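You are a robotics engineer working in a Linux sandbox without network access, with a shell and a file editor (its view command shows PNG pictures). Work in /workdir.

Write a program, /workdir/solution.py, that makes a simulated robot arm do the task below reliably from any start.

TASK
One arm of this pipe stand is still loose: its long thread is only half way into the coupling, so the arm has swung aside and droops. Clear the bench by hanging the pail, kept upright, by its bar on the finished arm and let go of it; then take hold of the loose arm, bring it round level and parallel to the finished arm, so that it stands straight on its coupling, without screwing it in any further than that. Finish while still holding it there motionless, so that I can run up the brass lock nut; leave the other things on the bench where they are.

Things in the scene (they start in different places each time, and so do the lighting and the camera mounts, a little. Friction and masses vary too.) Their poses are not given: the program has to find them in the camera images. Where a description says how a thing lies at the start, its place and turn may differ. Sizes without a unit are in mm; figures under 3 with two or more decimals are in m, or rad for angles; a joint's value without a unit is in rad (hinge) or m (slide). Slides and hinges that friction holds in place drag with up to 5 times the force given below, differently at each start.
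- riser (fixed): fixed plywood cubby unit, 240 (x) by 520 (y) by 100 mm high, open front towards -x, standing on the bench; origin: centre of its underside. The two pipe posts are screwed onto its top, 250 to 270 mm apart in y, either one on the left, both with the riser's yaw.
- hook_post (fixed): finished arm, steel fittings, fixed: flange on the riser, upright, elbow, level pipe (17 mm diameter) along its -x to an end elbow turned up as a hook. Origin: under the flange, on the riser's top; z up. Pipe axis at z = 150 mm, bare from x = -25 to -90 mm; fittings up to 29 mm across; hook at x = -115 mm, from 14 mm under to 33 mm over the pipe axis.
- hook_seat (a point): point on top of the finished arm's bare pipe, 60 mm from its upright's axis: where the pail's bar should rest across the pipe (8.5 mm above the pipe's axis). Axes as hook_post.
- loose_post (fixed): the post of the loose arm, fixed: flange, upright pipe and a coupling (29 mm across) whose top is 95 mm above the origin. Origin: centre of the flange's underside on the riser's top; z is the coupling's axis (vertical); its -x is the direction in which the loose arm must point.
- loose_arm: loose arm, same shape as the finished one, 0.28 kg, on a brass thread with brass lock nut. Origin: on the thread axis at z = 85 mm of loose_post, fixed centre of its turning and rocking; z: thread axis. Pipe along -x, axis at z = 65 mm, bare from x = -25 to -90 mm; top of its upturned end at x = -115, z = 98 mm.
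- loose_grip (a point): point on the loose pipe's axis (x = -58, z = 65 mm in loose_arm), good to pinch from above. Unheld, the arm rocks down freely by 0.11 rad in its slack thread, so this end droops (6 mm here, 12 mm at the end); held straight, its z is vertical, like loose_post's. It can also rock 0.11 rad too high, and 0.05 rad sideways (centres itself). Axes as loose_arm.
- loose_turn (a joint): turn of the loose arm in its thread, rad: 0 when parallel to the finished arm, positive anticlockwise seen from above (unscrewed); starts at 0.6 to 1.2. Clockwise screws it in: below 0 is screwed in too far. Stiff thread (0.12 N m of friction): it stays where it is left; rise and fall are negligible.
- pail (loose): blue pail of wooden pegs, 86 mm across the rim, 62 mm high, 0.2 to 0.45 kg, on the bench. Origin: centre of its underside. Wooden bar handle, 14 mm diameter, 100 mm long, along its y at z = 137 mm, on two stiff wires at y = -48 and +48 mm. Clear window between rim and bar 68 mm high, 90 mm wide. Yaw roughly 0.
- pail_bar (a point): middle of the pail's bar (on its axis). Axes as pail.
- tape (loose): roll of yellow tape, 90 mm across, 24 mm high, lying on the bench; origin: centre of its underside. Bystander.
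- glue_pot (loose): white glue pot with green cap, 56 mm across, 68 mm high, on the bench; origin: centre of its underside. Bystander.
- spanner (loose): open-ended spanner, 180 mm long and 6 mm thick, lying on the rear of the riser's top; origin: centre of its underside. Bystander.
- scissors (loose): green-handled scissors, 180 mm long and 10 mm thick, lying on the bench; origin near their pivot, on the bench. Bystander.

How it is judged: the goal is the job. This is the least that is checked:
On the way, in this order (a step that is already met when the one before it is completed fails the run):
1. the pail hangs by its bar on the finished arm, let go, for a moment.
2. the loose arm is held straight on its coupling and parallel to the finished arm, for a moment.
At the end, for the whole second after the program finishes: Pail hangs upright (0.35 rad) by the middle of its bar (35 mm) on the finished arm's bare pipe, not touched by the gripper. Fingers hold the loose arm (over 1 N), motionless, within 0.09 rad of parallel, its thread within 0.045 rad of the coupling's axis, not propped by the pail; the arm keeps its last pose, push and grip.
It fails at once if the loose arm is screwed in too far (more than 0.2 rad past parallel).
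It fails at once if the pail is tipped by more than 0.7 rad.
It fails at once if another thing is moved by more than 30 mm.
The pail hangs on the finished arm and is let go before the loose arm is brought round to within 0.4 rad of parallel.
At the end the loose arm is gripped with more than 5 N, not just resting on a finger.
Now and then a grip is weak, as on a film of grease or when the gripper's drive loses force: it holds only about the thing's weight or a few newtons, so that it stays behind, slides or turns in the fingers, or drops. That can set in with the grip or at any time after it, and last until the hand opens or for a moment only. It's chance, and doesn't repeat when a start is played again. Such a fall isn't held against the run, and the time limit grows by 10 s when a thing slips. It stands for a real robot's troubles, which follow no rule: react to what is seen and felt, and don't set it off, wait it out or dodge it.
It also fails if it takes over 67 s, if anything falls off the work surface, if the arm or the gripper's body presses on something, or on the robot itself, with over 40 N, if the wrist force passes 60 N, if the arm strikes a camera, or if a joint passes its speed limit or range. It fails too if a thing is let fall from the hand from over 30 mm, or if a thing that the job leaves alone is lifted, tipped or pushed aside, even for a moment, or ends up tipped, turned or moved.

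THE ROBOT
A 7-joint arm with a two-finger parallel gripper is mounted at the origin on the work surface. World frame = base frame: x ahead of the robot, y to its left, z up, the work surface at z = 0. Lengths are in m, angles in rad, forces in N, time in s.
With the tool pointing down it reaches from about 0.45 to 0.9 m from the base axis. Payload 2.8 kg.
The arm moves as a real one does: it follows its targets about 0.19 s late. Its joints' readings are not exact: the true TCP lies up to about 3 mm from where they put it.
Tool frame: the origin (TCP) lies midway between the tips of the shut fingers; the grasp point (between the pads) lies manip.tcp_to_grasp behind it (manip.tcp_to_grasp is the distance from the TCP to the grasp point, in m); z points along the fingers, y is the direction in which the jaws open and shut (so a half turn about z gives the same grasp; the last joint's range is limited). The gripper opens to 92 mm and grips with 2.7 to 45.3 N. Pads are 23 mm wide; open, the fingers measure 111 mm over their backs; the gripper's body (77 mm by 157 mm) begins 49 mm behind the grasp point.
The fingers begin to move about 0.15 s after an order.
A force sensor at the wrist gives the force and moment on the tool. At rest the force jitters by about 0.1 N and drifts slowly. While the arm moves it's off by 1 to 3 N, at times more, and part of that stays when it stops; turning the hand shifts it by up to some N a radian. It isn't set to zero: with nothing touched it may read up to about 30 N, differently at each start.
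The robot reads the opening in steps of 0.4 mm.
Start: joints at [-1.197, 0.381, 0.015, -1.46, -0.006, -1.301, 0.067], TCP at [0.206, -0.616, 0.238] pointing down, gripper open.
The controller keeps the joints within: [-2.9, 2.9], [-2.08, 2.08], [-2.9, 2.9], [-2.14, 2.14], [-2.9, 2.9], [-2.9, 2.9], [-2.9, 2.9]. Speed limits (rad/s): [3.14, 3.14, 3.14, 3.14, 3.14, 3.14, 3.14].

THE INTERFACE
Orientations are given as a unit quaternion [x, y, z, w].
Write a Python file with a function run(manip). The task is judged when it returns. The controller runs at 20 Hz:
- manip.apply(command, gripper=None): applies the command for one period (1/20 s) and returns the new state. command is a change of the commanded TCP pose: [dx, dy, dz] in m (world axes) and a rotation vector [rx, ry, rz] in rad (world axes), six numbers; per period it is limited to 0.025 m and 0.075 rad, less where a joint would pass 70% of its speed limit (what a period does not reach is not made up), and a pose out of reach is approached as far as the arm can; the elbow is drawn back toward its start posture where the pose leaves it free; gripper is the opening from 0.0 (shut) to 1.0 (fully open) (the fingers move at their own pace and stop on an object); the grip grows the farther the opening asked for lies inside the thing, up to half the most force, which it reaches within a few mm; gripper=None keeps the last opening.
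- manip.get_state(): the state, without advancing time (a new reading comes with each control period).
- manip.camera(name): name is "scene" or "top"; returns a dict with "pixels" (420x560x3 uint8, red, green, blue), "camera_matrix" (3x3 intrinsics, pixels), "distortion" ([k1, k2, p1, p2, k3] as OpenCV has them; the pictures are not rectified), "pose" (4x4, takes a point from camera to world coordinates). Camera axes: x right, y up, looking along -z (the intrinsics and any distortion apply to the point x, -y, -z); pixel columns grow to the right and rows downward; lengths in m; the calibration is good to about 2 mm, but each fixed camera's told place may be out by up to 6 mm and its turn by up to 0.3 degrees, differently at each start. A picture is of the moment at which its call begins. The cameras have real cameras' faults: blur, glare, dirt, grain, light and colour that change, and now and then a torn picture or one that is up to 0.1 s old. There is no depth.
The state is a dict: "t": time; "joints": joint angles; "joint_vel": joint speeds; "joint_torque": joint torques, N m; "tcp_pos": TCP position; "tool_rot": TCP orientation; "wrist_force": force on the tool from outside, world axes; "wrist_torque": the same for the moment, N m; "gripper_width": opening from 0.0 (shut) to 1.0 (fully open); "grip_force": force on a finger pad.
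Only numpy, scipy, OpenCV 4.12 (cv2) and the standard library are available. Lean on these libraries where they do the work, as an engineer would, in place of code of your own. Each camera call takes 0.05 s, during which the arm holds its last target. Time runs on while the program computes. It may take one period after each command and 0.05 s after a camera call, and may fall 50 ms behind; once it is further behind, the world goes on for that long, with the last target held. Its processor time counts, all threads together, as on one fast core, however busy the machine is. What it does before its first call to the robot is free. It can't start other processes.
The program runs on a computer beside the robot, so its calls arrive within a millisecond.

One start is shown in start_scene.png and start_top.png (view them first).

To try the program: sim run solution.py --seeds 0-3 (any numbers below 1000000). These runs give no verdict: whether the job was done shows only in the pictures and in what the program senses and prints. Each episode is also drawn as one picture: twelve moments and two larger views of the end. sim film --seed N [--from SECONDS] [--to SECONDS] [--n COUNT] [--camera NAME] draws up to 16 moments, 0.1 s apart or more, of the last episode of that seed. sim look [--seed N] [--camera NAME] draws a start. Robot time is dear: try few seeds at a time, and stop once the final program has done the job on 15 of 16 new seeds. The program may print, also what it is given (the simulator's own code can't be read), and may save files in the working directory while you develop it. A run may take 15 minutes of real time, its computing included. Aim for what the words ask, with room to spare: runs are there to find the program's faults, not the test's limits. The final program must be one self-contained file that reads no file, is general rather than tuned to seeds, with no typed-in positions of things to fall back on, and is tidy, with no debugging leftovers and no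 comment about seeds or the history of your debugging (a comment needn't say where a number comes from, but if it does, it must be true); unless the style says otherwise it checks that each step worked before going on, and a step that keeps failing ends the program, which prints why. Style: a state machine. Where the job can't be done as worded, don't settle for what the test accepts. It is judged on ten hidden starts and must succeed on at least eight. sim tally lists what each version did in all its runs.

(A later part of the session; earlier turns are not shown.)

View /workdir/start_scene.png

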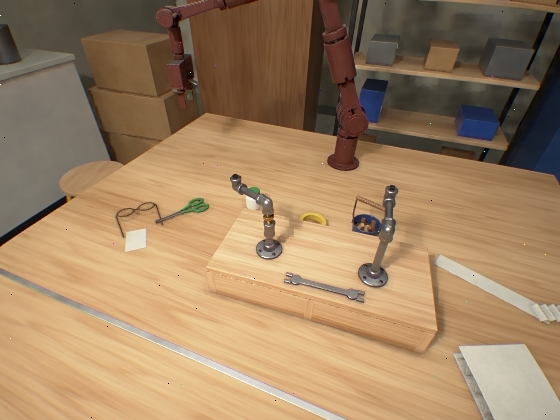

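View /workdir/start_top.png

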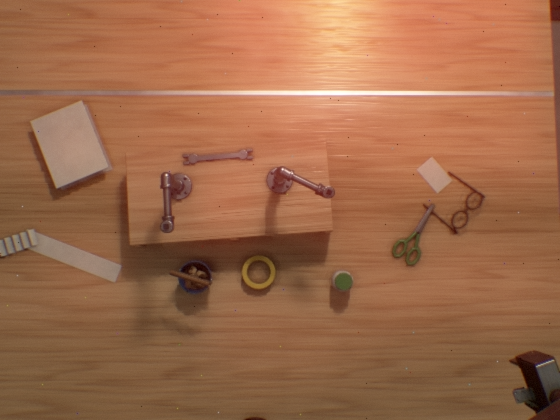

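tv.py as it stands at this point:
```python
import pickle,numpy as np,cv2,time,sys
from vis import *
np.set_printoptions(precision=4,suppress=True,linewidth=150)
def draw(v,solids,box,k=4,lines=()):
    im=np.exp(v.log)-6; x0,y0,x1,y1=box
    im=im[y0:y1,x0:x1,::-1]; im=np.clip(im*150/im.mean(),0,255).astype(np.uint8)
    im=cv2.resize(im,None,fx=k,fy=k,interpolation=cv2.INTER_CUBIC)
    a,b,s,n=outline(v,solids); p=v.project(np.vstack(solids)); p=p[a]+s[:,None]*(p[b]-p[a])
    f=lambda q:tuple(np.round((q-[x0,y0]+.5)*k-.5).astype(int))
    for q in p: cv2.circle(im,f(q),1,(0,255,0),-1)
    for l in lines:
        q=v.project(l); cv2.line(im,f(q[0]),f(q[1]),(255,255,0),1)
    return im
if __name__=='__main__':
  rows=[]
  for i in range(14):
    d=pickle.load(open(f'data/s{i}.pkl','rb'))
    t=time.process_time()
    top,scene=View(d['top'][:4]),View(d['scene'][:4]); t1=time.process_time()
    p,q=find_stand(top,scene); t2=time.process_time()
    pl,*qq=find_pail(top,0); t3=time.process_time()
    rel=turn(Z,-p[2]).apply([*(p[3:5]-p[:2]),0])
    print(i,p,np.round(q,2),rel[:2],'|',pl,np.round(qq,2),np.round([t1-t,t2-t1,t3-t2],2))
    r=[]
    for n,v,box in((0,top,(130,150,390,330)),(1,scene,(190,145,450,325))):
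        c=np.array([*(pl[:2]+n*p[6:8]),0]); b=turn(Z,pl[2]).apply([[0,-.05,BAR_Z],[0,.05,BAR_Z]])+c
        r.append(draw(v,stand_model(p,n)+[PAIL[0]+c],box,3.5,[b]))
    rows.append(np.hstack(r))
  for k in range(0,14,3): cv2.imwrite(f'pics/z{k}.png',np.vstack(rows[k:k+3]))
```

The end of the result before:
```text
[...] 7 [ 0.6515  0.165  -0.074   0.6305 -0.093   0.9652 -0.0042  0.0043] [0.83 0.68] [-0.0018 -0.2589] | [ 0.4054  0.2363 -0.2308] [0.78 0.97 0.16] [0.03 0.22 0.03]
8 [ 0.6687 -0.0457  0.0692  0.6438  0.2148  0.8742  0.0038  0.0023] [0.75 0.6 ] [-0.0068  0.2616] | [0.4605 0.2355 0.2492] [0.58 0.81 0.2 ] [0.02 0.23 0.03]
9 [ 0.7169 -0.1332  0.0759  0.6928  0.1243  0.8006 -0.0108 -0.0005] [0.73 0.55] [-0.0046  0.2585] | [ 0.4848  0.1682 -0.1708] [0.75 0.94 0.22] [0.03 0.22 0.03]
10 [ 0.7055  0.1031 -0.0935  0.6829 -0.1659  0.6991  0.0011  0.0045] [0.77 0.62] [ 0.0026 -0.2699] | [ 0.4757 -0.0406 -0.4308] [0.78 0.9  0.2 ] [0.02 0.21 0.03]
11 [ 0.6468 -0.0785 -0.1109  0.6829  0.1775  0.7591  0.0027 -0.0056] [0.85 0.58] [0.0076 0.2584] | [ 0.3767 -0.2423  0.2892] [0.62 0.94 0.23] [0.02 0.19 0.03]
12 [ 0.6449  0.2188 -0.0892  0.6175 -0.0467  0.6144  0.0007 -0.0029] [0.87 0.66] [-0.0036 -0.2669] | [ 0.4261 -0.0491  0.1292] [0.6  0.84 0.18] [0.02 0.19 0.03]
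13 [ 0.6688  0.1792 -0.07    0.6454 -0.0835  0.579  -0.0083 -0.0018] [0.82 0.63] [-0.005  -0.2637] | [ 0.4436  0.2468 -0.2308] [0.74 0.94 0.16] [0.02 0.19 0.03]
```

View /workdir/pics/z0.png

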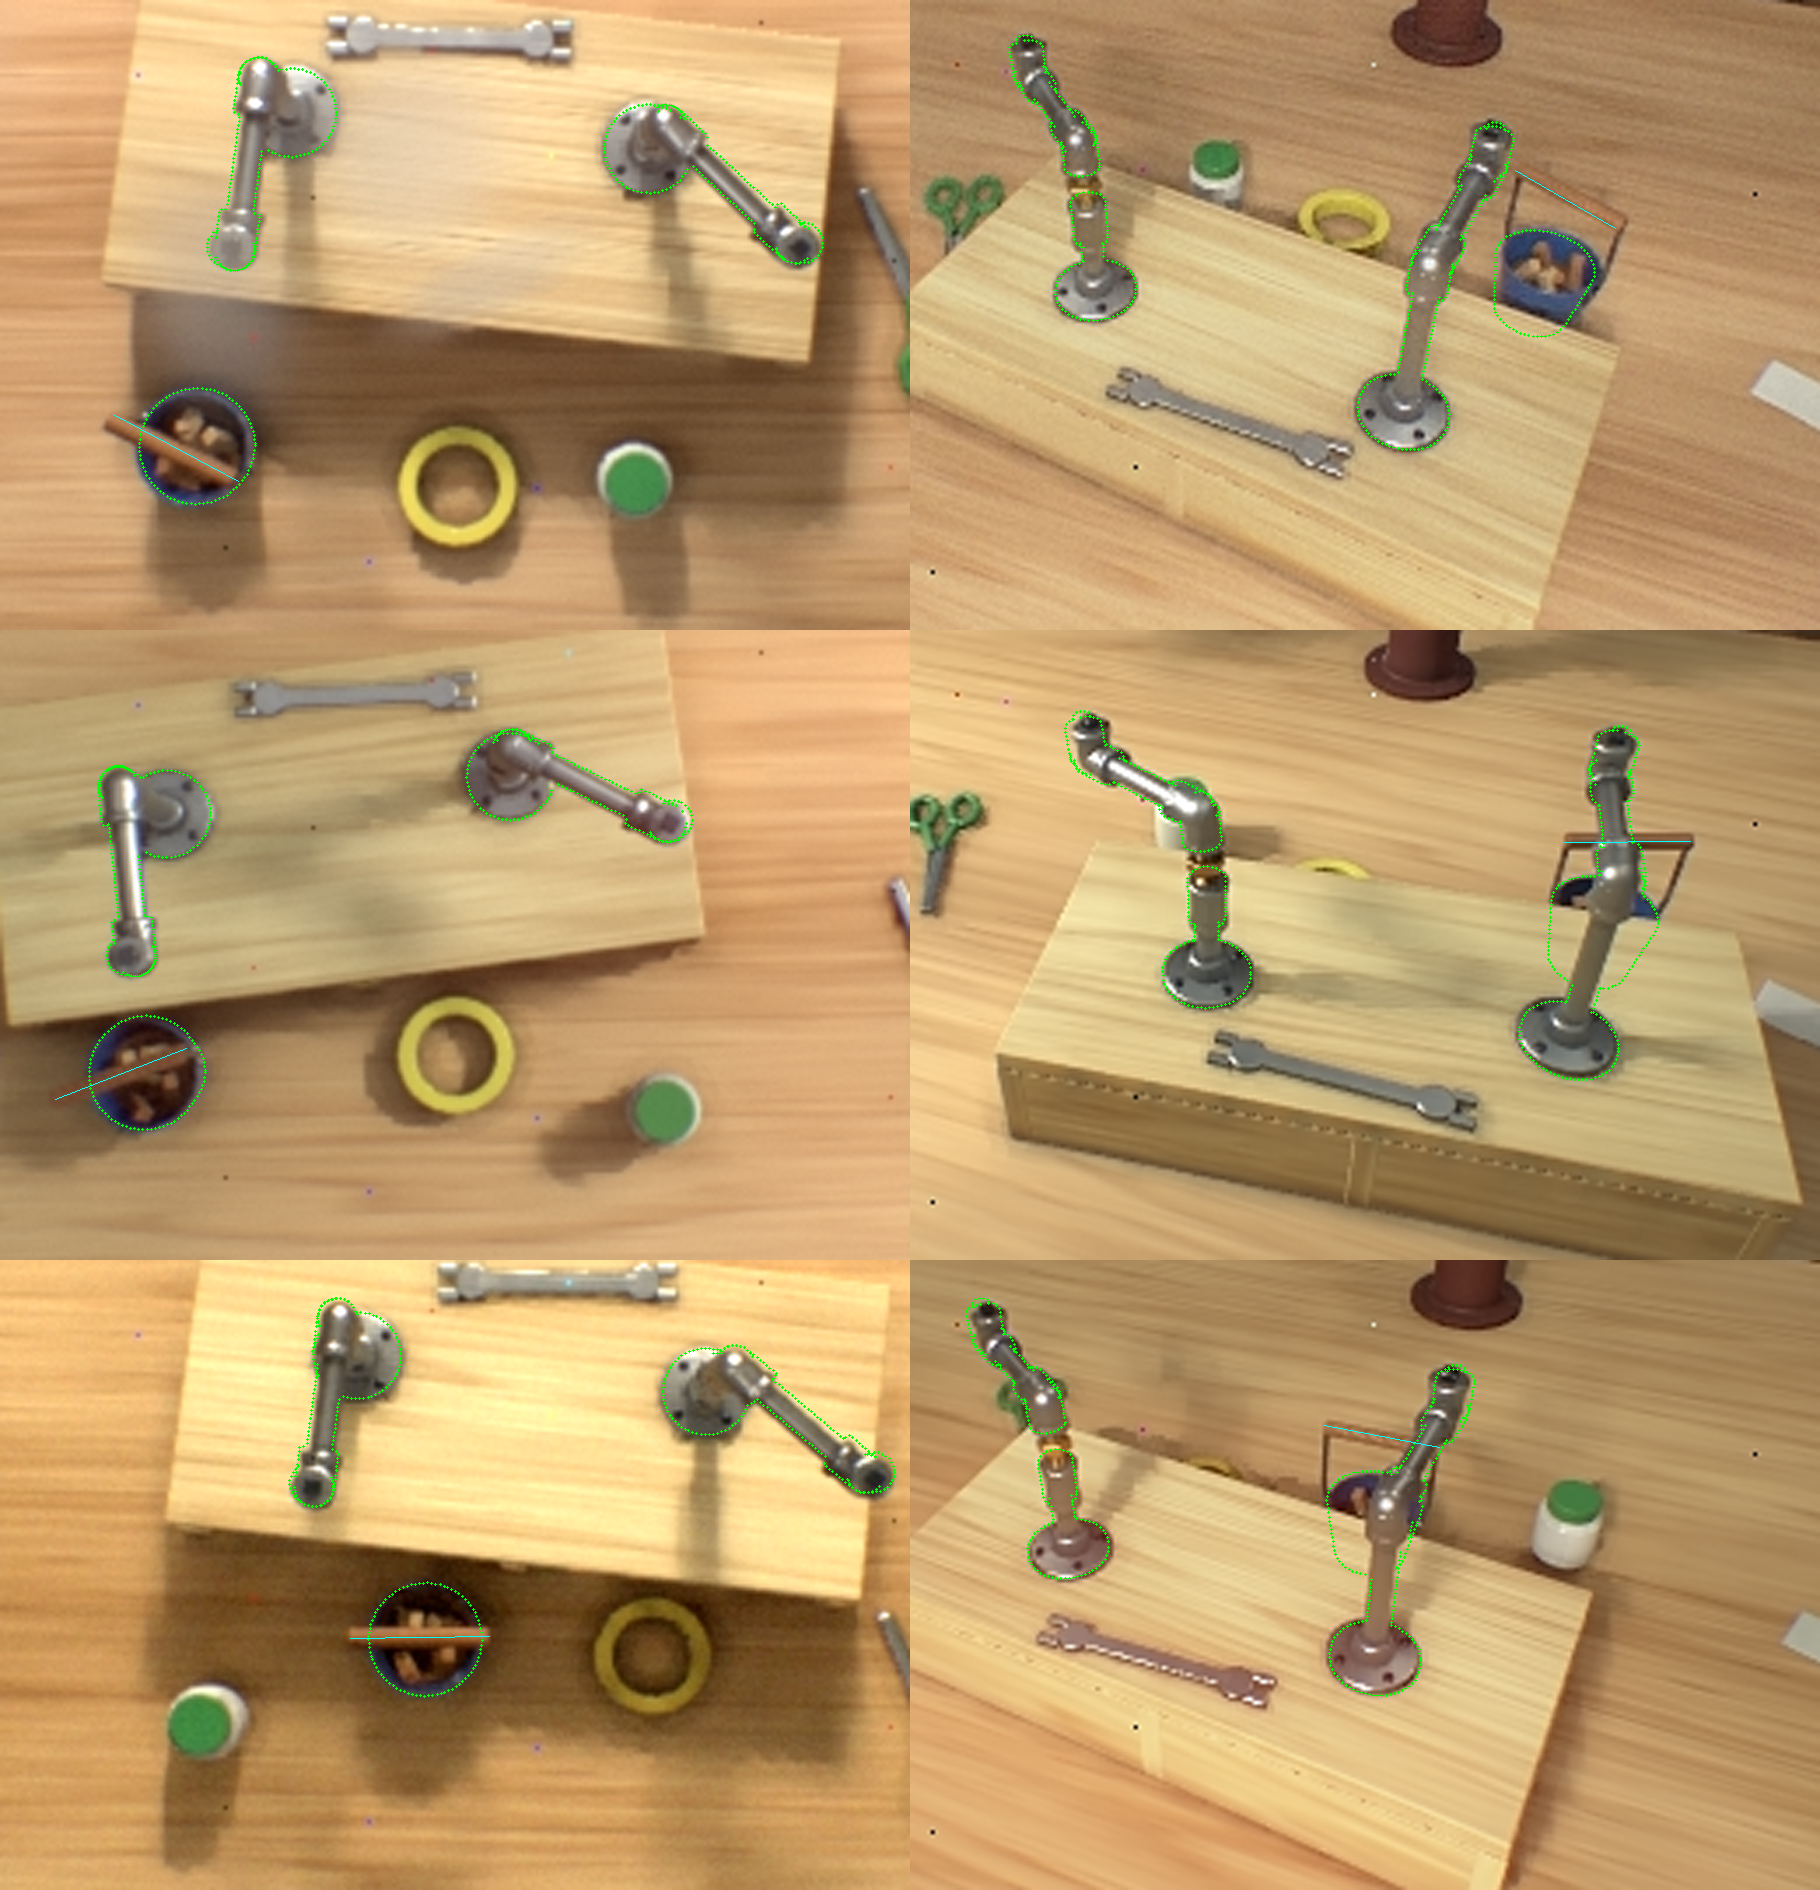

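```bash
cd /workdir; cat > t2.py <<'E'
from tv import *
V=[]
for i in range(14):
    d=pickle.load(open(f'data/s{i}.pkl','rb')); V.append((View(d['top']),View(d['scene'])))
def shp(s):
    r,e0,e1,b0,h1,fr,fh,cr,c0,pr,tp=s
    ARM=[cylinder((0,0,b0),(0,0,65),r),cylinder((0,0,65),(0,0,76),r,7),cylinder((0,0,65),(-e0,0,65),r),cylinder((-25,0,65),(-90,0,65),pr),
       cylinder((-e1,0,65),(-115,0,65),r),cylinder((-115,0,65),(-115,0,54),r,7),cylinder((-115,0,65),(-115,0,h1),r),cylinder((-115,0,90),(-115,0,98),tp)]
    F=[cylinder((0,0,0),(0,0,fh),fr)]
    return ARM,F+[cylinder((0,0,0),(0,0,130),pr)],F+[cylinder((0,0,0),(0,0,60),pr),cylinder((0,0,c0),(0,0,95),cr)]
s0=np.array([13,25,90,42,90,32.5,5,13,60,8.5,6.])
def model(p,n):
    A,H,L=shp(p[11:]); sh=np.array([*p[6:8],p[8]])*n
    def arm(post,yaw,dr=0,le=0):
        m=Rotation.from_euler("ZYX",[yaw,-dr,le]).as_matrix().T
        return [s@m+[*post,PIVOT_Z] for s in A]
    return [s+sh for s in post_solids(H,p[:2])+arm(p[:2],p[2])+post_solids(L,p[3:5])+arm(p[3:5],p[5],p[9],p[10])]
R=[];rows=[]
for i,(top,scene) in enumerate(V):
    p,_=find_stand(top,scene)
    q,s=fit_outline([top,scene],model,[*p,0,.11,0,*s0],np.array([.01,.01,.1,.01,.01,.1,.01,.01,.01,.1,.1]+[2]*11),(2.5,2,1.5))
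    print(i,q[:11],np.round(s,2)); R.append(q)
    if i in(1,2): rows.append(np.hstack([draw(top,model(q,0),(155,160,395,260),7)[:,:1680]]));rows.append(draw(scene,model(q,1),(190,150,430,290),7))
print(np.median(R,0)[9:],np.std(R,0)[9:])
cv2.imwrite('pics/z.png',np.vstack(rows))
E
OMP_NUM_THREADS=1 python3 t2.py
cat vis.py > e1.py; cat >> e1.py <<'E'
import pickle
def down(yaw): return turn(Z,yaw)*turn(X,np.pi)
def run(manip):
    np.set_printoptions(precision=4,suppress=True,linewidth=150)
    log=[];pics=[]
    look=lambda n:[manip.camera(n) for _ in range(3)]
    top,scene=View(look('top')),View(look('scene'))
    p,_=find_stand(top,scene); pl=find_pail(top,0)[0]
    s=manip.get_state(); C={'p':s['tcp_pos'].copy(),'r':Rotation.from_quat(s['tool_rot'])}
    def step(pos,rot,g=None):
        s=manip.apply(np.r_[pos-C['p'],(rot*C['r'].inv()).as_rotvec()],g); C['p']=pos;C['r']=rot
        log.append(dict(s,cp=pos,cr=rot.as_quat())); return s
    def go(pos,rot,T,g=None):
        p0,r0=C['p'],C['r']; rv=(rot*r0.inv()).as_rotvec(); n=int(T*20)
        for k in range(1,n+1):
            u=k/n;u=u*u*(3-2*u); step(p0+u*(np.array(pos)-p0),Rotation.from_rotvec(u*rv)*r0,g)
    def wait(T,g=None):
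        for _ in range(int(T*20)): s=step(C['p'],C['r'],g)
        print(round(s['t'],2),'err',(s['tcp_pos']-C['p'])*1000,(Rotation.from_quat(s['tool_rot'])*C['r'].inv()).as_rotvec(),'F',s['wrist_force'],s['gripper_width']*92,s['grip_force'],s['joints'])
    def snap(): pics.append((manip.get_state(),look('top'),look('scene')))
    print(C['r'].as_matrix())
    go([.45,-.35,.36],down(-1.0),2); wait(.7); snap()
    go([.5,0,.36],down(-np.pi/2),2,0); wait(.7); snap()
    go([.55,0,.33],down(0),2,0.5); wait(.7); snap()
    seat=np.array([*p[:2],PIPE_Z])+turn(Z,p[2]).apply([-.058,0,0])
    go(seat+.08*Z,down(p[2]),1.5); wait(.3)
    go(seat-.005*Z,down(p[2]),1.5); wait(.7); snap()
    for w in np.linspace(46,10,37): wait(.1,w/92)
    wait(.7); snap()
    for d in (.002,-.004,.002):
        go(C['p']+d*Y,C['r'],.4); wait(.7)
    wait(.7,0); wait(.7,.5)
    go(seat+.08*Z,down(p[2]),1.); go(C['p'],C['r'],.5,0)
    wait(.5)
    go(seat+.016*Z,down(p[2]),1.);wait(.7)
    f0=log[-1]['wrist_force']
    for k in range(30):
        go(C['p']-.0005*Z,C['r'],.05); wait(.2)
        if (log[-1]['wrist_force']-f0)[2]>8: break
    print('z',log[-1]['tcp_pos'],p)
    go(seat+.08*Z,down(p[2]),1.)
    pickle.dump((log,pics,p,pl),open('/workdir/data/e1.pkl','wb'))
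E
sim run e1.py --seeds 0
```

View /workdir/pics/z.png

```text
0 [ 0.6915  0.1018 -0.1214  0.6629 -0.1583  0.7857 -0.0137 -0.0036  0.0021  0.1432  0.0285] [0.84 0.86]
1 [ 0.6395  0.2148  0.1137  0.6644 -0.0415  1.1086  0.0062 -0.0105 -0.001   0.1386 -0.0181] [0.88 0.72]
2 [ 0.7033  0.0607 -0.1012  0.6823 -0.2003  0.8821 -0.012   0.0013 -0.0038  0.1097  0.0219] [0.79 0.67]
3 [ 0.6655  0.1339  0.0179  0.6649 -0.1261  0.7217 -0.0071  0.0044 -0.0057  0.1201  0.0283] [0.74 0.78]
4 [ 0.7068  0.111  -0.1019  0.678  -0.1481  0.6591  0.0023  0.001   0.0064  0.1585  0.0104] [0.77 0.88]
5 [ 0.6609 -0.0712 -0.0518  0.6752  0.196   0.6552 -0.0022 -0.0027 -0.0004  0.1184  0.0117] [0.82 0.84]
6 [ 0.6788 -0.2032 -0.0242  0.6827  0.0519  0.8274  0.002   0.0014  0.0005  0.125   0.015 ] [0.91 0.86]
7 [ 0.651   0.1654 -0.0622  0.63   -0.0929  0.9252 -0.0087  0.0035 -0.0024  0.104   0.0509] [0.87 0.83]
8 [ 0.6682 -0.0461  0.069   0.6438  0.2144  0.8873 -0.0017  0.0018 -0.005   0.113  -0.0096] [0.86 0.83]
9 [ 0.7153 -0.1326  0.0685  0.6917  0.1219  0.7727 -0.0114  0.0002  0.0002  0.1175  0.0175] [0.87 0.89]
10 [ 0.7052  0.103  -0.0818  0.6831 -0.1659  0.6728 -0.003   0.0027 -0.0023  0.1454  0.0065] [0.91 0.89]
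11 [ 0.6457 -0.0789 -0.1123  0.6827  0.177   0.7428  0.0008 -0.0044 -0.0015  0.1099  0.0153] [0.9  0.81]
12 [ 0.6448  0.2189 -0.0833  0.6178 -0.0473  0.6115 -0.0038 -0.0031 -0.004   0.1116 -0.0026] [0.9  0.72]
13 [ 0.6685  0.1783 -0.06    0.6455 -0.0832  0.5595 -0.014  -0.0025 -0.0033  0.148   0.0087] [0.8  0.78]
[ 0.1193  0.0134 10.7954 25.335  90.681  38.9568 88.442  32.6972  0.1421 11.8233 59.8641  6.4222  3.4416] [0.0167 0.0165 0.7616 0.6215 0.8603 1.8808 1.0249 0.4067 0.2666 1.0774 0.2856 0.8435 1.478 ]
seed 0: ran (36.11 s, 0.11 s of it while the program computed)
  peaks (forces smoothed over 0.04 s; joint_speed as a share of its limit): {'wrist_N': 8.64, 'joint_speed': 0.37}
  printed:
    [[ 0.3171 -0.9484 -0.0003]
     [-0.9484 -0.3171  0.003 ]
     [-0.0029 -0.0007 -1.    ]]
    3.11 err [-0.6841 -0.4144  3.3438] [-0.0032 -0.0011 -0.0003] F [ 2.56    6.0415 -9.7336] 92.11452282157677 0.0 [-0.7043  0.1559  0.1337 -1.4831 -0.0229 -1.5014  0.4296]
    6.11 err [-0.5165 -0.3996  3.0607] [-0.0027  0.0007 -0.0002] F [ 3.8748  5.4467 -9.6145] 0.362655601659751 0.0 [-0.1041  0.0063  0.1901 -1.647  -0.0038 -1.4894  1.6573]
    9.11 err [-0.5282 -0.3765  3.1244] [-0.0009 -0.0028  0.0004] F [-0.4224  4.2381 -9.5552] 46.057261410788385 0.0 [-0.0011  0.1272  0.0846 -1.5791 -0.012  -1.4331  0.084 ]
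    11.21 err [-0.6634 -0.0591  3.1994] [-0.0014 -0.0032  0.0017] F [-0.2404  4.7109 -9.8956] 46.057261410788385 0.0 [ 0.1583  0.3155  0.1062 -1.3469 -0.0352 -1.4781  0.3885]
    13.41 err [-0.7199 -0.3575  2.8738] [-0.0011 -0.0023  0.0002] F [-0.0279  4.476  -9.4476] 46.057261410788385 0.0 [ 0.2007  0.3547  0.0476 -1.4748 -0.0188 -1.3107  0.3777]
    13.81 err [-0.8968 -0.3811  2.658 ] [-0.0012 -0.0018  0.0002] F [-0.179   4.564  -9.4085] 46.057261410788385 0.0 [ 0.2026  0.3551  0.0451 -1.4747 -0.0179 -1.3107  0.377 ]
    13.91 err [-0.9464 -0.3896  2.6091] [-0.0013 -0.0017  0.0002] F [-0.1091  4.5898 -9.2966] 46.057261410788385 0.0 [ 0.2031  0.3552  0.0445 -1.4748 -0.0177 -1.3107  0.3769]
    14.01 err [-0.9968 -0.4333  2.5369] [-0.0013 -0.0016  0.0001] F [-0.1903  4.6623 -9.3294] 45.33195020746888 0.0 [ 0.2038  0.3553  0.0436 -1.4748 -0.0174 -1.3107  0.3766]
    14.11 err [-1.0675 -0.4389  2.4442] [-0.0013 -0.0014  0.0001] F [-0.1361  4.7128 -9.3241] 44.243983402489626 0.0 [ 0.2046  0.3555  0.0425 -1.4747 -0.017  -1.3107  0.3763]
    14.21 err [-1.0523 -0.4099  2.4474] [-0.0013 -0.0014  0.0002] F [-0.0616  4.6611 -9.3442] 43.518672199170126 0.0 [ 0.2055  0.3557  0.0414 -1.4745 -0.0166 -1.3107  0.376 ]
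    14.31 err [-0.8443 -0.3889  2.7166] [-0.0012 -0.0019  0.0002] F [-0.1587  4.7123 -9.3777] 42.430705394190866 0.0 [ 0.2063  0.3558  0.0402 -1.4738 -0.0162 -1.3107  0.3757]
    14.41 err [-0.696  -0.3096  2.8986] [-0.0011 -0.0023  0.0002] F [-0.0826  4.607  -9.4241] 41.34273858921161 0.0 [ 0.2071  0.356   0.0392 -1.4733 -0.0158 -1.3107  0.3754]
    14.51 err [-0.6161 -0.3101  2.9699] [-0.0011 -0.0025  0.0002] F [-0.0811  4.6698 -9.3261] 40.25477178423237 0.0 [ 0.2079  0.3561  0.0382 -1.4729 -0.0155 -1.3107  0.3751]
    14.61 err [-0.5397 -0.2958  3.0511] [-0.001  -0.0027  0.0001] F [-0.1206  4.5103 -9.4496] 39.52946058091287 0.0 [ 0.2086  0.3563  0.0372 -1.4726 -0.0151 -1.3106  0.3749]
    14.71 err [-0.5204 -0.3103  3.0755] [-0.001  -0.0027  0.0002] F [-0.068   4.5534 -9.5207] 38.44149377593361 0.0 [ 0.2094  0.3564  0.0362 -1.4724 -0.0148 -1.3107  0.3746]
    14.81 err [-0.5222 -0.2857  3.0854] [-0.001  -0.0027  0.0002] F [-0.0043  4.6153 -9.4949] 37.35352697095436 0.0 [ 0.2101  0.3566  0.0353 -1.4722 -0.0144 -1.3107  0.3743]
    14.91 err [-0.4998 -0.281   3.1082] [-0.001  -0.0028  0.0002] F [-0.1431  4.5883 -9.5566] 36.26556016597511 0.0 [ 0.2108  0.3567  0.0344 -1.472  -0.0141 -1.3107  0.3741]
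    15.01 err [-0.4883 -0.2966  3.0946] [-0.001  -0.0028  0.0001] F [-0.1865  4.5695 -9.4935] 35.5402489626556 0.0 [ 0.2114  0.3569  0.0335 -1.4718 -0.0138 -1.3107  0.3738]
    15.11 err [-0.4864 -0.2805  3.1096] [-0.001  -0.0028  0.0002] F [-0.0316  4.6029 -9.6228] 34.45228215767635 0.0 [ 0.212   0.357   0.0327 -1.4717 -0.0135 -1.3107  0.3736]
    15.21 err [-0.4998 -0.2952  3.0927] [-0.001  -0.0028  0.0002] F [-0.1425  4.5288 -9.5961] 33.3643153526971 0.0 [ 0.2127  0.3571  0.0318 -1.4716 -0.0132 -1.3107  0.3734]
    15.31 err [-0.4845 -0.2769  3.1211] [-0.001  -0.0028  0.0002] F [-0.1314  4.5698 -9.5231] 32.27634854771784 0.0 [ 0.2132  0.3572  0.0311 -1.4714 -0.0129 -1.3107  0.3732]
    15.41 err [-0.4707 -0.2763  3.1281] [-0.001  -0.0028  0.0001] F [-0.0811  4.4895 -9.4493] 31.551037344398342 0.0 [ 0.2138  0.3573  0.0304 -1.4713 -0.0127 -1.3107  0.373 ]
    15.51 err [-0.4856 -0.2857  3.1296] [-0.001  -0.0028  0.0001] F [-0.1365  4.4954 -9.57  ] 30.463070539419093 0.0 [ 0.2143  0.3574  0.0296 -1.4712 -0.0124 -1.3107  0.3728]
    15.61 err [-0.5401 -0.4616  3.0998] [-0.0013 -0.0026  0.0017] F [ 0.1388  4.2075 -9.5058] 29.375103734439836 0.16868870705366135 [ 0.2148  0.3575  0.0289 -1.4711 -0.0124 -1.3109  0.3709]
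    15.71 err [-0.543  -0.9626  3.0644] [-0.0012 -0.0023  0.0024] F [ 0.3238  4.7185 -9.2779] 28.287136929460583 0.03645694814622402 [ 0.2144  0.3576  0.0283 -1.4711 -0.012  -1.3111  0.3692]
    15.81 err [-0.5289 -1.4724  3.1031] [-0.0013 -0.002   0.0012] F [ 0.0398  4.6245 -9.6142] 27.561825726141077 0.04964954685419798 [ 0.2142  0.3577  0.0276 -1.4709 -0.0118 -1.3115  0.3694]
    15.91 err [-0.3878 -2.1126  3.1335] [-0.0012 -0.0021 -0.0011] F [-0.0209  5.0217 -9.6867] 26.473858921161824 0.0 [ 0.2135  0.3578  0.027  -1.4707 -0.0115 -1.3115  0.3705]
    16.01 err [-0.4134 -2.4411  3.1049] [-0.0018 -0.002  -0.0011] F [ 0.0651  3.8671 -9.3981] 25.385892116182575 0.3237551171332598 [ 0.2142  0.358   0.0258 -1.4707 -0.0117 -1.3116  0.3702]
    16.11 err [-0.4349 -2.9181  3.1351] [-0.0028 -0.0021 -0.002 ] F [ 0.245   3.5209 -9.6734] 24.29792531120332 0.8787871710956097 [ 0.2151  0.3581  0.0242 -1.4706 -0.0121 -1.3117  0.3705]
    16.21 err [-0.5093 -3.4211  3.1492] [-0.0037 -0.002  -0.0027] F [ 0.2423  3.2643 -9.9741] 23.57261410788382 0.909094400703907 [ 0.2162  0.3581  0.0224 -1.4706 -0.0124 -1.3119  0.3707]
    16.31 err [-0.5659 -3.9301  3.1468] [-0.0049 -0.0018 -0.0032] F [  0.1141   2.9971 -10.2647] 22.484647302904563 0.9817682951688766 [ 0.217   0.3583  0.021  -1.4706 -0.013  -1.3122  0.3708]
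    16.41 err [-0.6439 -4.334   3.1233] [-0.007  -0.0015 -0.0024] F [  0.526    1.4227 -10.3465] 21.396680497925313 1.5164630860090256 [ 0.2174  0.3585  0.0208 -1.4706 -0.015  -1.3129  0.3709]
    16.51 err [-0.7041 -4.7228  3.1025] [-0.0077 -0.0011 -0.0026] F [  1.0688  -0.9411 -10.3818] 20.308713692946057 2.710985317826271 [ 0.2173  0.3585  0.0207 -1.4706 -0.0156 -1.3133  0.3708]
    16.61 err [-0.7384 -5.1923  3.1184] [-0.0081 -0.001  -0.0032] F [  0.1015  -1.807  -10.4357] 19.583402489626557 3.133034035563469 [ 0.2172  0.3585  0.02   -1.4707 -0.0157 -1.3134  0.3708]
    16.71 err [-0.775  -5.6749  3.0999] [-0.0085 -0.0009 -0.0039] F [ -0.97    -2.035  -10.3014] 18.495435684647305 3.4125222265720367 [ 0.2172  0.3585  0.0193 -1.4708 -0.0157 -1.3136  0.3708]
    16.81 err [-0.8198 -6.1733  3.1362] [-0.0089 -0.0007 -0.0046] F [ -1.1445  -2.5452 -10.535 ] 17.40746887966805 3.62192764878273 [ 0.2172  0.3585  0.0186 -1.4708 -0.0159 -1.3138  0.3708]
    16.91 err [-0.88   -6.4594  3.1321] [-0.0092 -0.0005 -0.0045] F [ -1.1215  -2.8797 -10.3658] 16.68215767634855 16.939069479703903 [ 0.2172  0.3585  0.0181 -1.4708 -0.0159 -1.3141  0.3704]
    17.01 err [-0.8766 -6.4961  3.1251] [-0.0091 -0.0005 -0.0044] F [ -1.1412  -2.6053 -10.2131] 16.68215767634855 22.63248898772872 [ 0.2172  0.3585  0.0179 -1.4708 -0.0157 -1.314   0.3701]
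    17.11 err [-0.8785 -6.4765  3.1008] [-0.0088 -0.0004 -0.0045] F [-0.9901 -2.2141 -9.9869] 16.68215767634855 22.63289500013343 [ 0.2173  0.3586  0.0178 -1.4708 -0.0154 -1.314   0.37  ]
    17.21 err [-0.882  -6.4798  3.1254] [-0.0085 -0.0005 -0.0046] F [ -0.684   -1.9801 -10.2   ] 16.68215767634855 22.633274193067336 [ 0.2173  0.3585  0.0175 -1.4707 -0.015  -1.314   0.3699]
    17.31 err [-0.8804 -6.462   3.1157] [-0.0085 -0.0005 -0.0046] F [-0.8073 -2.0099 -9.7002] 16.68215767634855 22.637664458015934 [ 0.2175  0.3586  0.0173 -1.4707 -0.015  -1.3139  0.3698]
    17.41 err [-0.8827 -6.4818  3.1235] [-0.0085 -0.0005 -0.0046] F [-0.4963 -1.9991 -9.939 ] 16.68215767634855 22.635373447701568 [ 0.2178  0.3586  0.0169 -1.4706 -0.0148 -1.314   0.3697]
    18.11 err [-0.8594 -6.4912  3.1261] [-0.0085 -0.0005 -0.0046] F [-0.7502 -2.007  -9.7793] 16.68215767634855 22.63685536032426 [ 0.2194  0.359   0.0148 -1.4702 -0.0141 -1.3139  0.3691]
    19.51 err [-0.878  -8.4725  3.1254] [-0.0099 -0.0002 -0.0057] F [-1.3691 -3.8945 -9.4607] 16.68215767634855 22.652944026631303 [ 0.2222  0.3597  0.0119 -1.4695 -0.0143 -1.3146  0.3703]
    20.61 err [-0.8721 -4.5114  3.1229] [-0.0079 -0.0002 -0.0026] F [-0.1124 -1.2238 -9.4032] 16.68215767634855 22.621846821722897 [ 0.2224  0.3598  0.0103 -1.4693 -0.0117 -1.3142  0.3653]
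    21.71 err [-0.8978 -6.4936  3.1079] [-0.0082 -0.0002 -0.004 ] F [  0.3484  -1.8453 -10.1098] 16.68215767634855 22.62670275347773 [ 0.223   0.3598  0.0098 -1.4693 -0.0118 -1.3142  0.3668]
    22.41 err [-0.8822 -6.4914  3.1316] [-0.0083 -0.0002 -0.004 ] F [-0.0575 -1.8166 -9.877 ] 16.68215767634855 22.628439291729592 [ 0.2234  0.3599  0.0093 -1.4692 -0.0118 -1.3142  0.3668]
    23.11 err [-0.6291  6.9343  3.112 ] [ 0.0053 -0.0046  0.005 ] F [-0.052   4.7115 -9.3125] 46.057261410788385 0.0 [ 0.233   0.3601  0.016  -1.4677 -0.0017 -1.3081  0.3711]
    25.11 err [-0.5124 -0.2824  3.1133] [-0.001  -0.0027  0.0002] F [-0.1555  4.7008 -9.6726] 0.362655601659751 0.0 [ 0.2187  0.3277  0.0245 -1.3328 -0.0096 -1.4788  0.3702]
    26.81 err [-0.4918 -0.2863  3.176 ] [-0.001  -0.0028  0.0002] F [-0.1794  4.4024 -9.6092] 0.362655601659751 0.0 [ 0.225   0.3493  0.0156 -1.438  -0.0072 -1.3518  0.3687]
    27.06 err [-0.5095 -0.3335  3.2504] [-0.001  -0.0027  0.0001] F [-0.0345  4.5664 -9.6688] 0.362655601659751 0.0 [ 0.225   0.3496  0.0154 -1.4385 -0.0071 -1.3511  0.3687]
    27.31 err [-0.51   -0.2798  3.2673] [-0.001  -0.0027  0.0002] F [ 0.0889  4.6163 -9.7687] 0.362655601659751 0.0 [ 0.2252  0.3498  0.0153 -1.4392 -0.007  -1.3502  0.3686]
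    27.56 err [-0.519  -0.2827  3.2377] [-0.001  -0.0027  0.0002] F [ 0.0537  4.6488 -9.5871] 0.362655601659751 0.0 [ 0.2253  0.3501  0.0151 -1.44   -0.007  -1.3492  0.3686]
    27.81 err [-0.5076 -0.302   3.2501] [-0.001  -0.0027  0.0002] F [ 0.0405  4.6983 -9.4467] 0.362655601659751 0.0 [ 0.2254  0.3504  0.015  -1.4407 -0.007  -1.3482  0.3685]
    28.06 err [-0.5073 -0.2945  3.2594] [-0.001  -0.0027  0.0002] F [ 0.0029  4.63   -9.4007] 0.362655601659751 0.0 [ 0.2256  0.3506  0.0148 -1.4414 -0.0069 -1.3472  0.3685]
    28.31 err [-0.5229 -0.3172  3.2754] [-0.001  -0.0027  0.0001] F [-0.1494  4.6565 -9.523 ] 0.362655601659751 0.0 [ 0.2257  0.3508  0.0146 -1.4421 -0.0069 -1.3463  0.3685]
    28.56 err [-0.5052 -0.2937  3.2628] [-0.001  -0.0027  0.0002] F [-0.0393  4.5419 -9.5403] 0.362655601659751 0.0 [ 0.2258  0.3511  0.0145 -1.4429 -0.0068 -1.3453  0.3684]
    28.81 err [-0.506  -0.3131  3.2864] [-0.001  -0.0028  0.0001] F [ 0.0948  4.8376 -9.4074] 0.362655601659751 0.0 [ 0.2259  0.3513  0.0144 -1.4436 -0.0068 -1.3443  0.3684]
    29.06 err [-0.5051 -0.2651  3.2668] [-0.001  -0.0027  0.0002] F [ 0.0044  4.8494 -9.3809] 0.362655601659751 0.0 [ 0.226   0.3516  0.0143 -1.4443 -0.0067 -1.3433  0.3684]
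    29.31 err [-0.5145 -0.3044  3.2492] [-0.001  -0.0027  0.0002] F [-0.0342  4.6851 -9.4393] 0.362655601659751 0.0 [ 0.2261  0.3519  0.0141 -1.4451 -0.0067 -1.3424  0.3683]
    29.56 err [-0.5102 -0.3119  3.2542] [-0.001  -0.0027  0.0001] F [-0.0584  4.7492 -9.6454] 0.362655601659751 0.0 [ 0.2262  0.3521  0.014  -1.4458 -0.0067 -1.3414  0.3683]
    29.81 err [-0.518  -0.2931  3.2468] [-0.0011 -0.0027  0.0001] F [ 0.0358  4.9635 -9.5048] 0.362655601659751 0.0 [ 0.2263  0.3524  0.0139 -1.4465 -0.0066 -1.3404  0.3683]
    30.06 err [-0.5243 -0.2855  3.2444] [-0.001  -0.0027  0.0001] F [ 0.089   4.761  -9.4248] 0.362655601659751 0.0 [ 0.2264  0.3526  0.0138 -1.4473 -0.0066 -1.3394  0.3683]
    30.31 err [-0.5122 -0.2985  3.2557] [-0.0011 -0.0027  0.0002] F [ 0.1415  4.7571 -9.4207] 0.362655601659751 0.0 [ 0.2264  0.3529  0.0136 -1.448  -0.0066 -1.3384  0.3682]
    30.56 err [-0.5161 -0.3146  3.2472] [-0.001  -0.0027  0.0001] F [ 0.065   4.6069 -9.4072] 0.362655601659751 0.0 [ 0.2265  0.3531  0.0135 -1.4487 -0.0065 -1.3375  0.3682]
    30.81 err [-0.5156 -0.2974  3.2402] [-0.0011 -0.0027  0.0001] F [ 0.0274  4.7593 -9.2212] 0.362655601659751 0.0 [ 0.2266  0.3534  0.0134 -1.4494 -0.0065 -1.3365  0.3682]
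    31.06 err [-0.5069 -0.3208  3.2562] [-0.001  -0.0027  0.0001] F [ 0.0879  4.6181 -9.3154] 0.362655601659751 0.0 [ 0.2266  0.3536  0.0133 -1.4501 -0.0064 -1.3355  0.3682]
    31.31 err [-0.5101 -0.2915  3.247 ] [-0.001  -0.0027  0.0001] F [ 0.3574  4.7323 -9.4948] 0.362655601659751 0.0 [ 0.2267  0.3539  0.0132 -1.4508 -0.0064 -1.3346  0.3682]
    31.56 err [-0.5013 -0.3223  3.2653] [-0.0011 -0.0027  0.0001] F [ 0.1174  4.6472 -9.3764] 0.362655601659751 0.0 [ 0.2268  0.3541  0.0131 -1.4515 -0.0064 -1.3336  0.3682]
    31.81 err [-0.4968 -0.312   3.2528] [-0.0011 -0.0027  0.0002] F [ 0.0728  4.741  -9.2476] 0.362655601659751 0.0 [ 0.2269  0.3544  0.013  -1.4523 -0.0064 -1.3326  0.3681]
    32.06 err [-0.5062 -0.3008  3.2805] [-0.001  -0.0027  0.0001] F [ 0.0819  4.8218 -9.2514] 0.362655601659751 0.0 [ 0.2269  0.3546  0.0129 -1.453  -0.0062 -1.3316  0.3681]
    32.31 err [-0.5119 -0.2831  3.2535] [-0.0009 -0.0027  0.0001] F [ 0.2862  4.6087 -9.5149] 0.362655601659751 0.0 [ 0.2269  0.3549  0.0129 -1.4537 -0.0062 -1.3306  0.3681]
    32.56 err [-0.4841 -0.2759  3.4589] [-0.001  -0.0028  0.0001] F [ 0.0112  4.7648 -9.1021] 0.362655601659751 0.16056764870882034 [ 0.2271  0.3551  0.0127 -1.4541 -0.0062 -1.3299  0.3681]
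    32.81 err [-0.5028 -0.2673  3.8934] [-0.0011 -0.003   0.0003] F [-0.0099  4.7951 -7.2508] 0.362655601659751 1.0696152225136757 [ 0.2273  0.3549  0.0126 -1.4544 -0.0063 -1.3295  0.368 ]
    33.06 err [-0.5005 -0.2478  4.3578] [-0.0011 -0.0033  0.0003] F [-0.1377  4.7128 -5.0406] 0.362655601659751 2.1480929106473923 [ 0.2275  0.3548  0.0125 -1.4547 -0.0064 -1.3291  0.368 ]
    33.31 err [-0.5092 -0.2537  4.8134] [-0.0012 -0.0035  0.0004] F [ 0.041   4.7823 -3.3284] 0.362655601659751 3.001941069960594 [ 0.2276  0.3547  0.0123 -1.4549 -0.0064 -1.3288  0.368 ]
    33.56 err [-0.5126 -0.2666  5.2855] [-0.0013 -0.0037  0.0004] F [ 0.0791  4.6856 -2.3086] 0.362655601659751 3.4820567071437836 [ 0.2278  0.3547  0.0122 -1.4551 -0.0065 -1.3286  0.368 ]
    33.81 err [-0.5012 -0.2515  5.7692] [-0.0013 -0.0039 -0.0001] F [-0.5113  4.6959 -1.0023] 0.362655601659751 4.1613636910915375 [ 0.228   0.3546  0.012  -1.4552 -0.0065 -1.3283  0.3685]
    z [0.6332 0.1103 0.2578] [ 0.6912  0.1032 -0.1277  0.6624 -0.1587  0.828  -0.0136 -0.0036]
seed 0 drawn, picture: /workdir/pics/film_15_0.png
1 run
```

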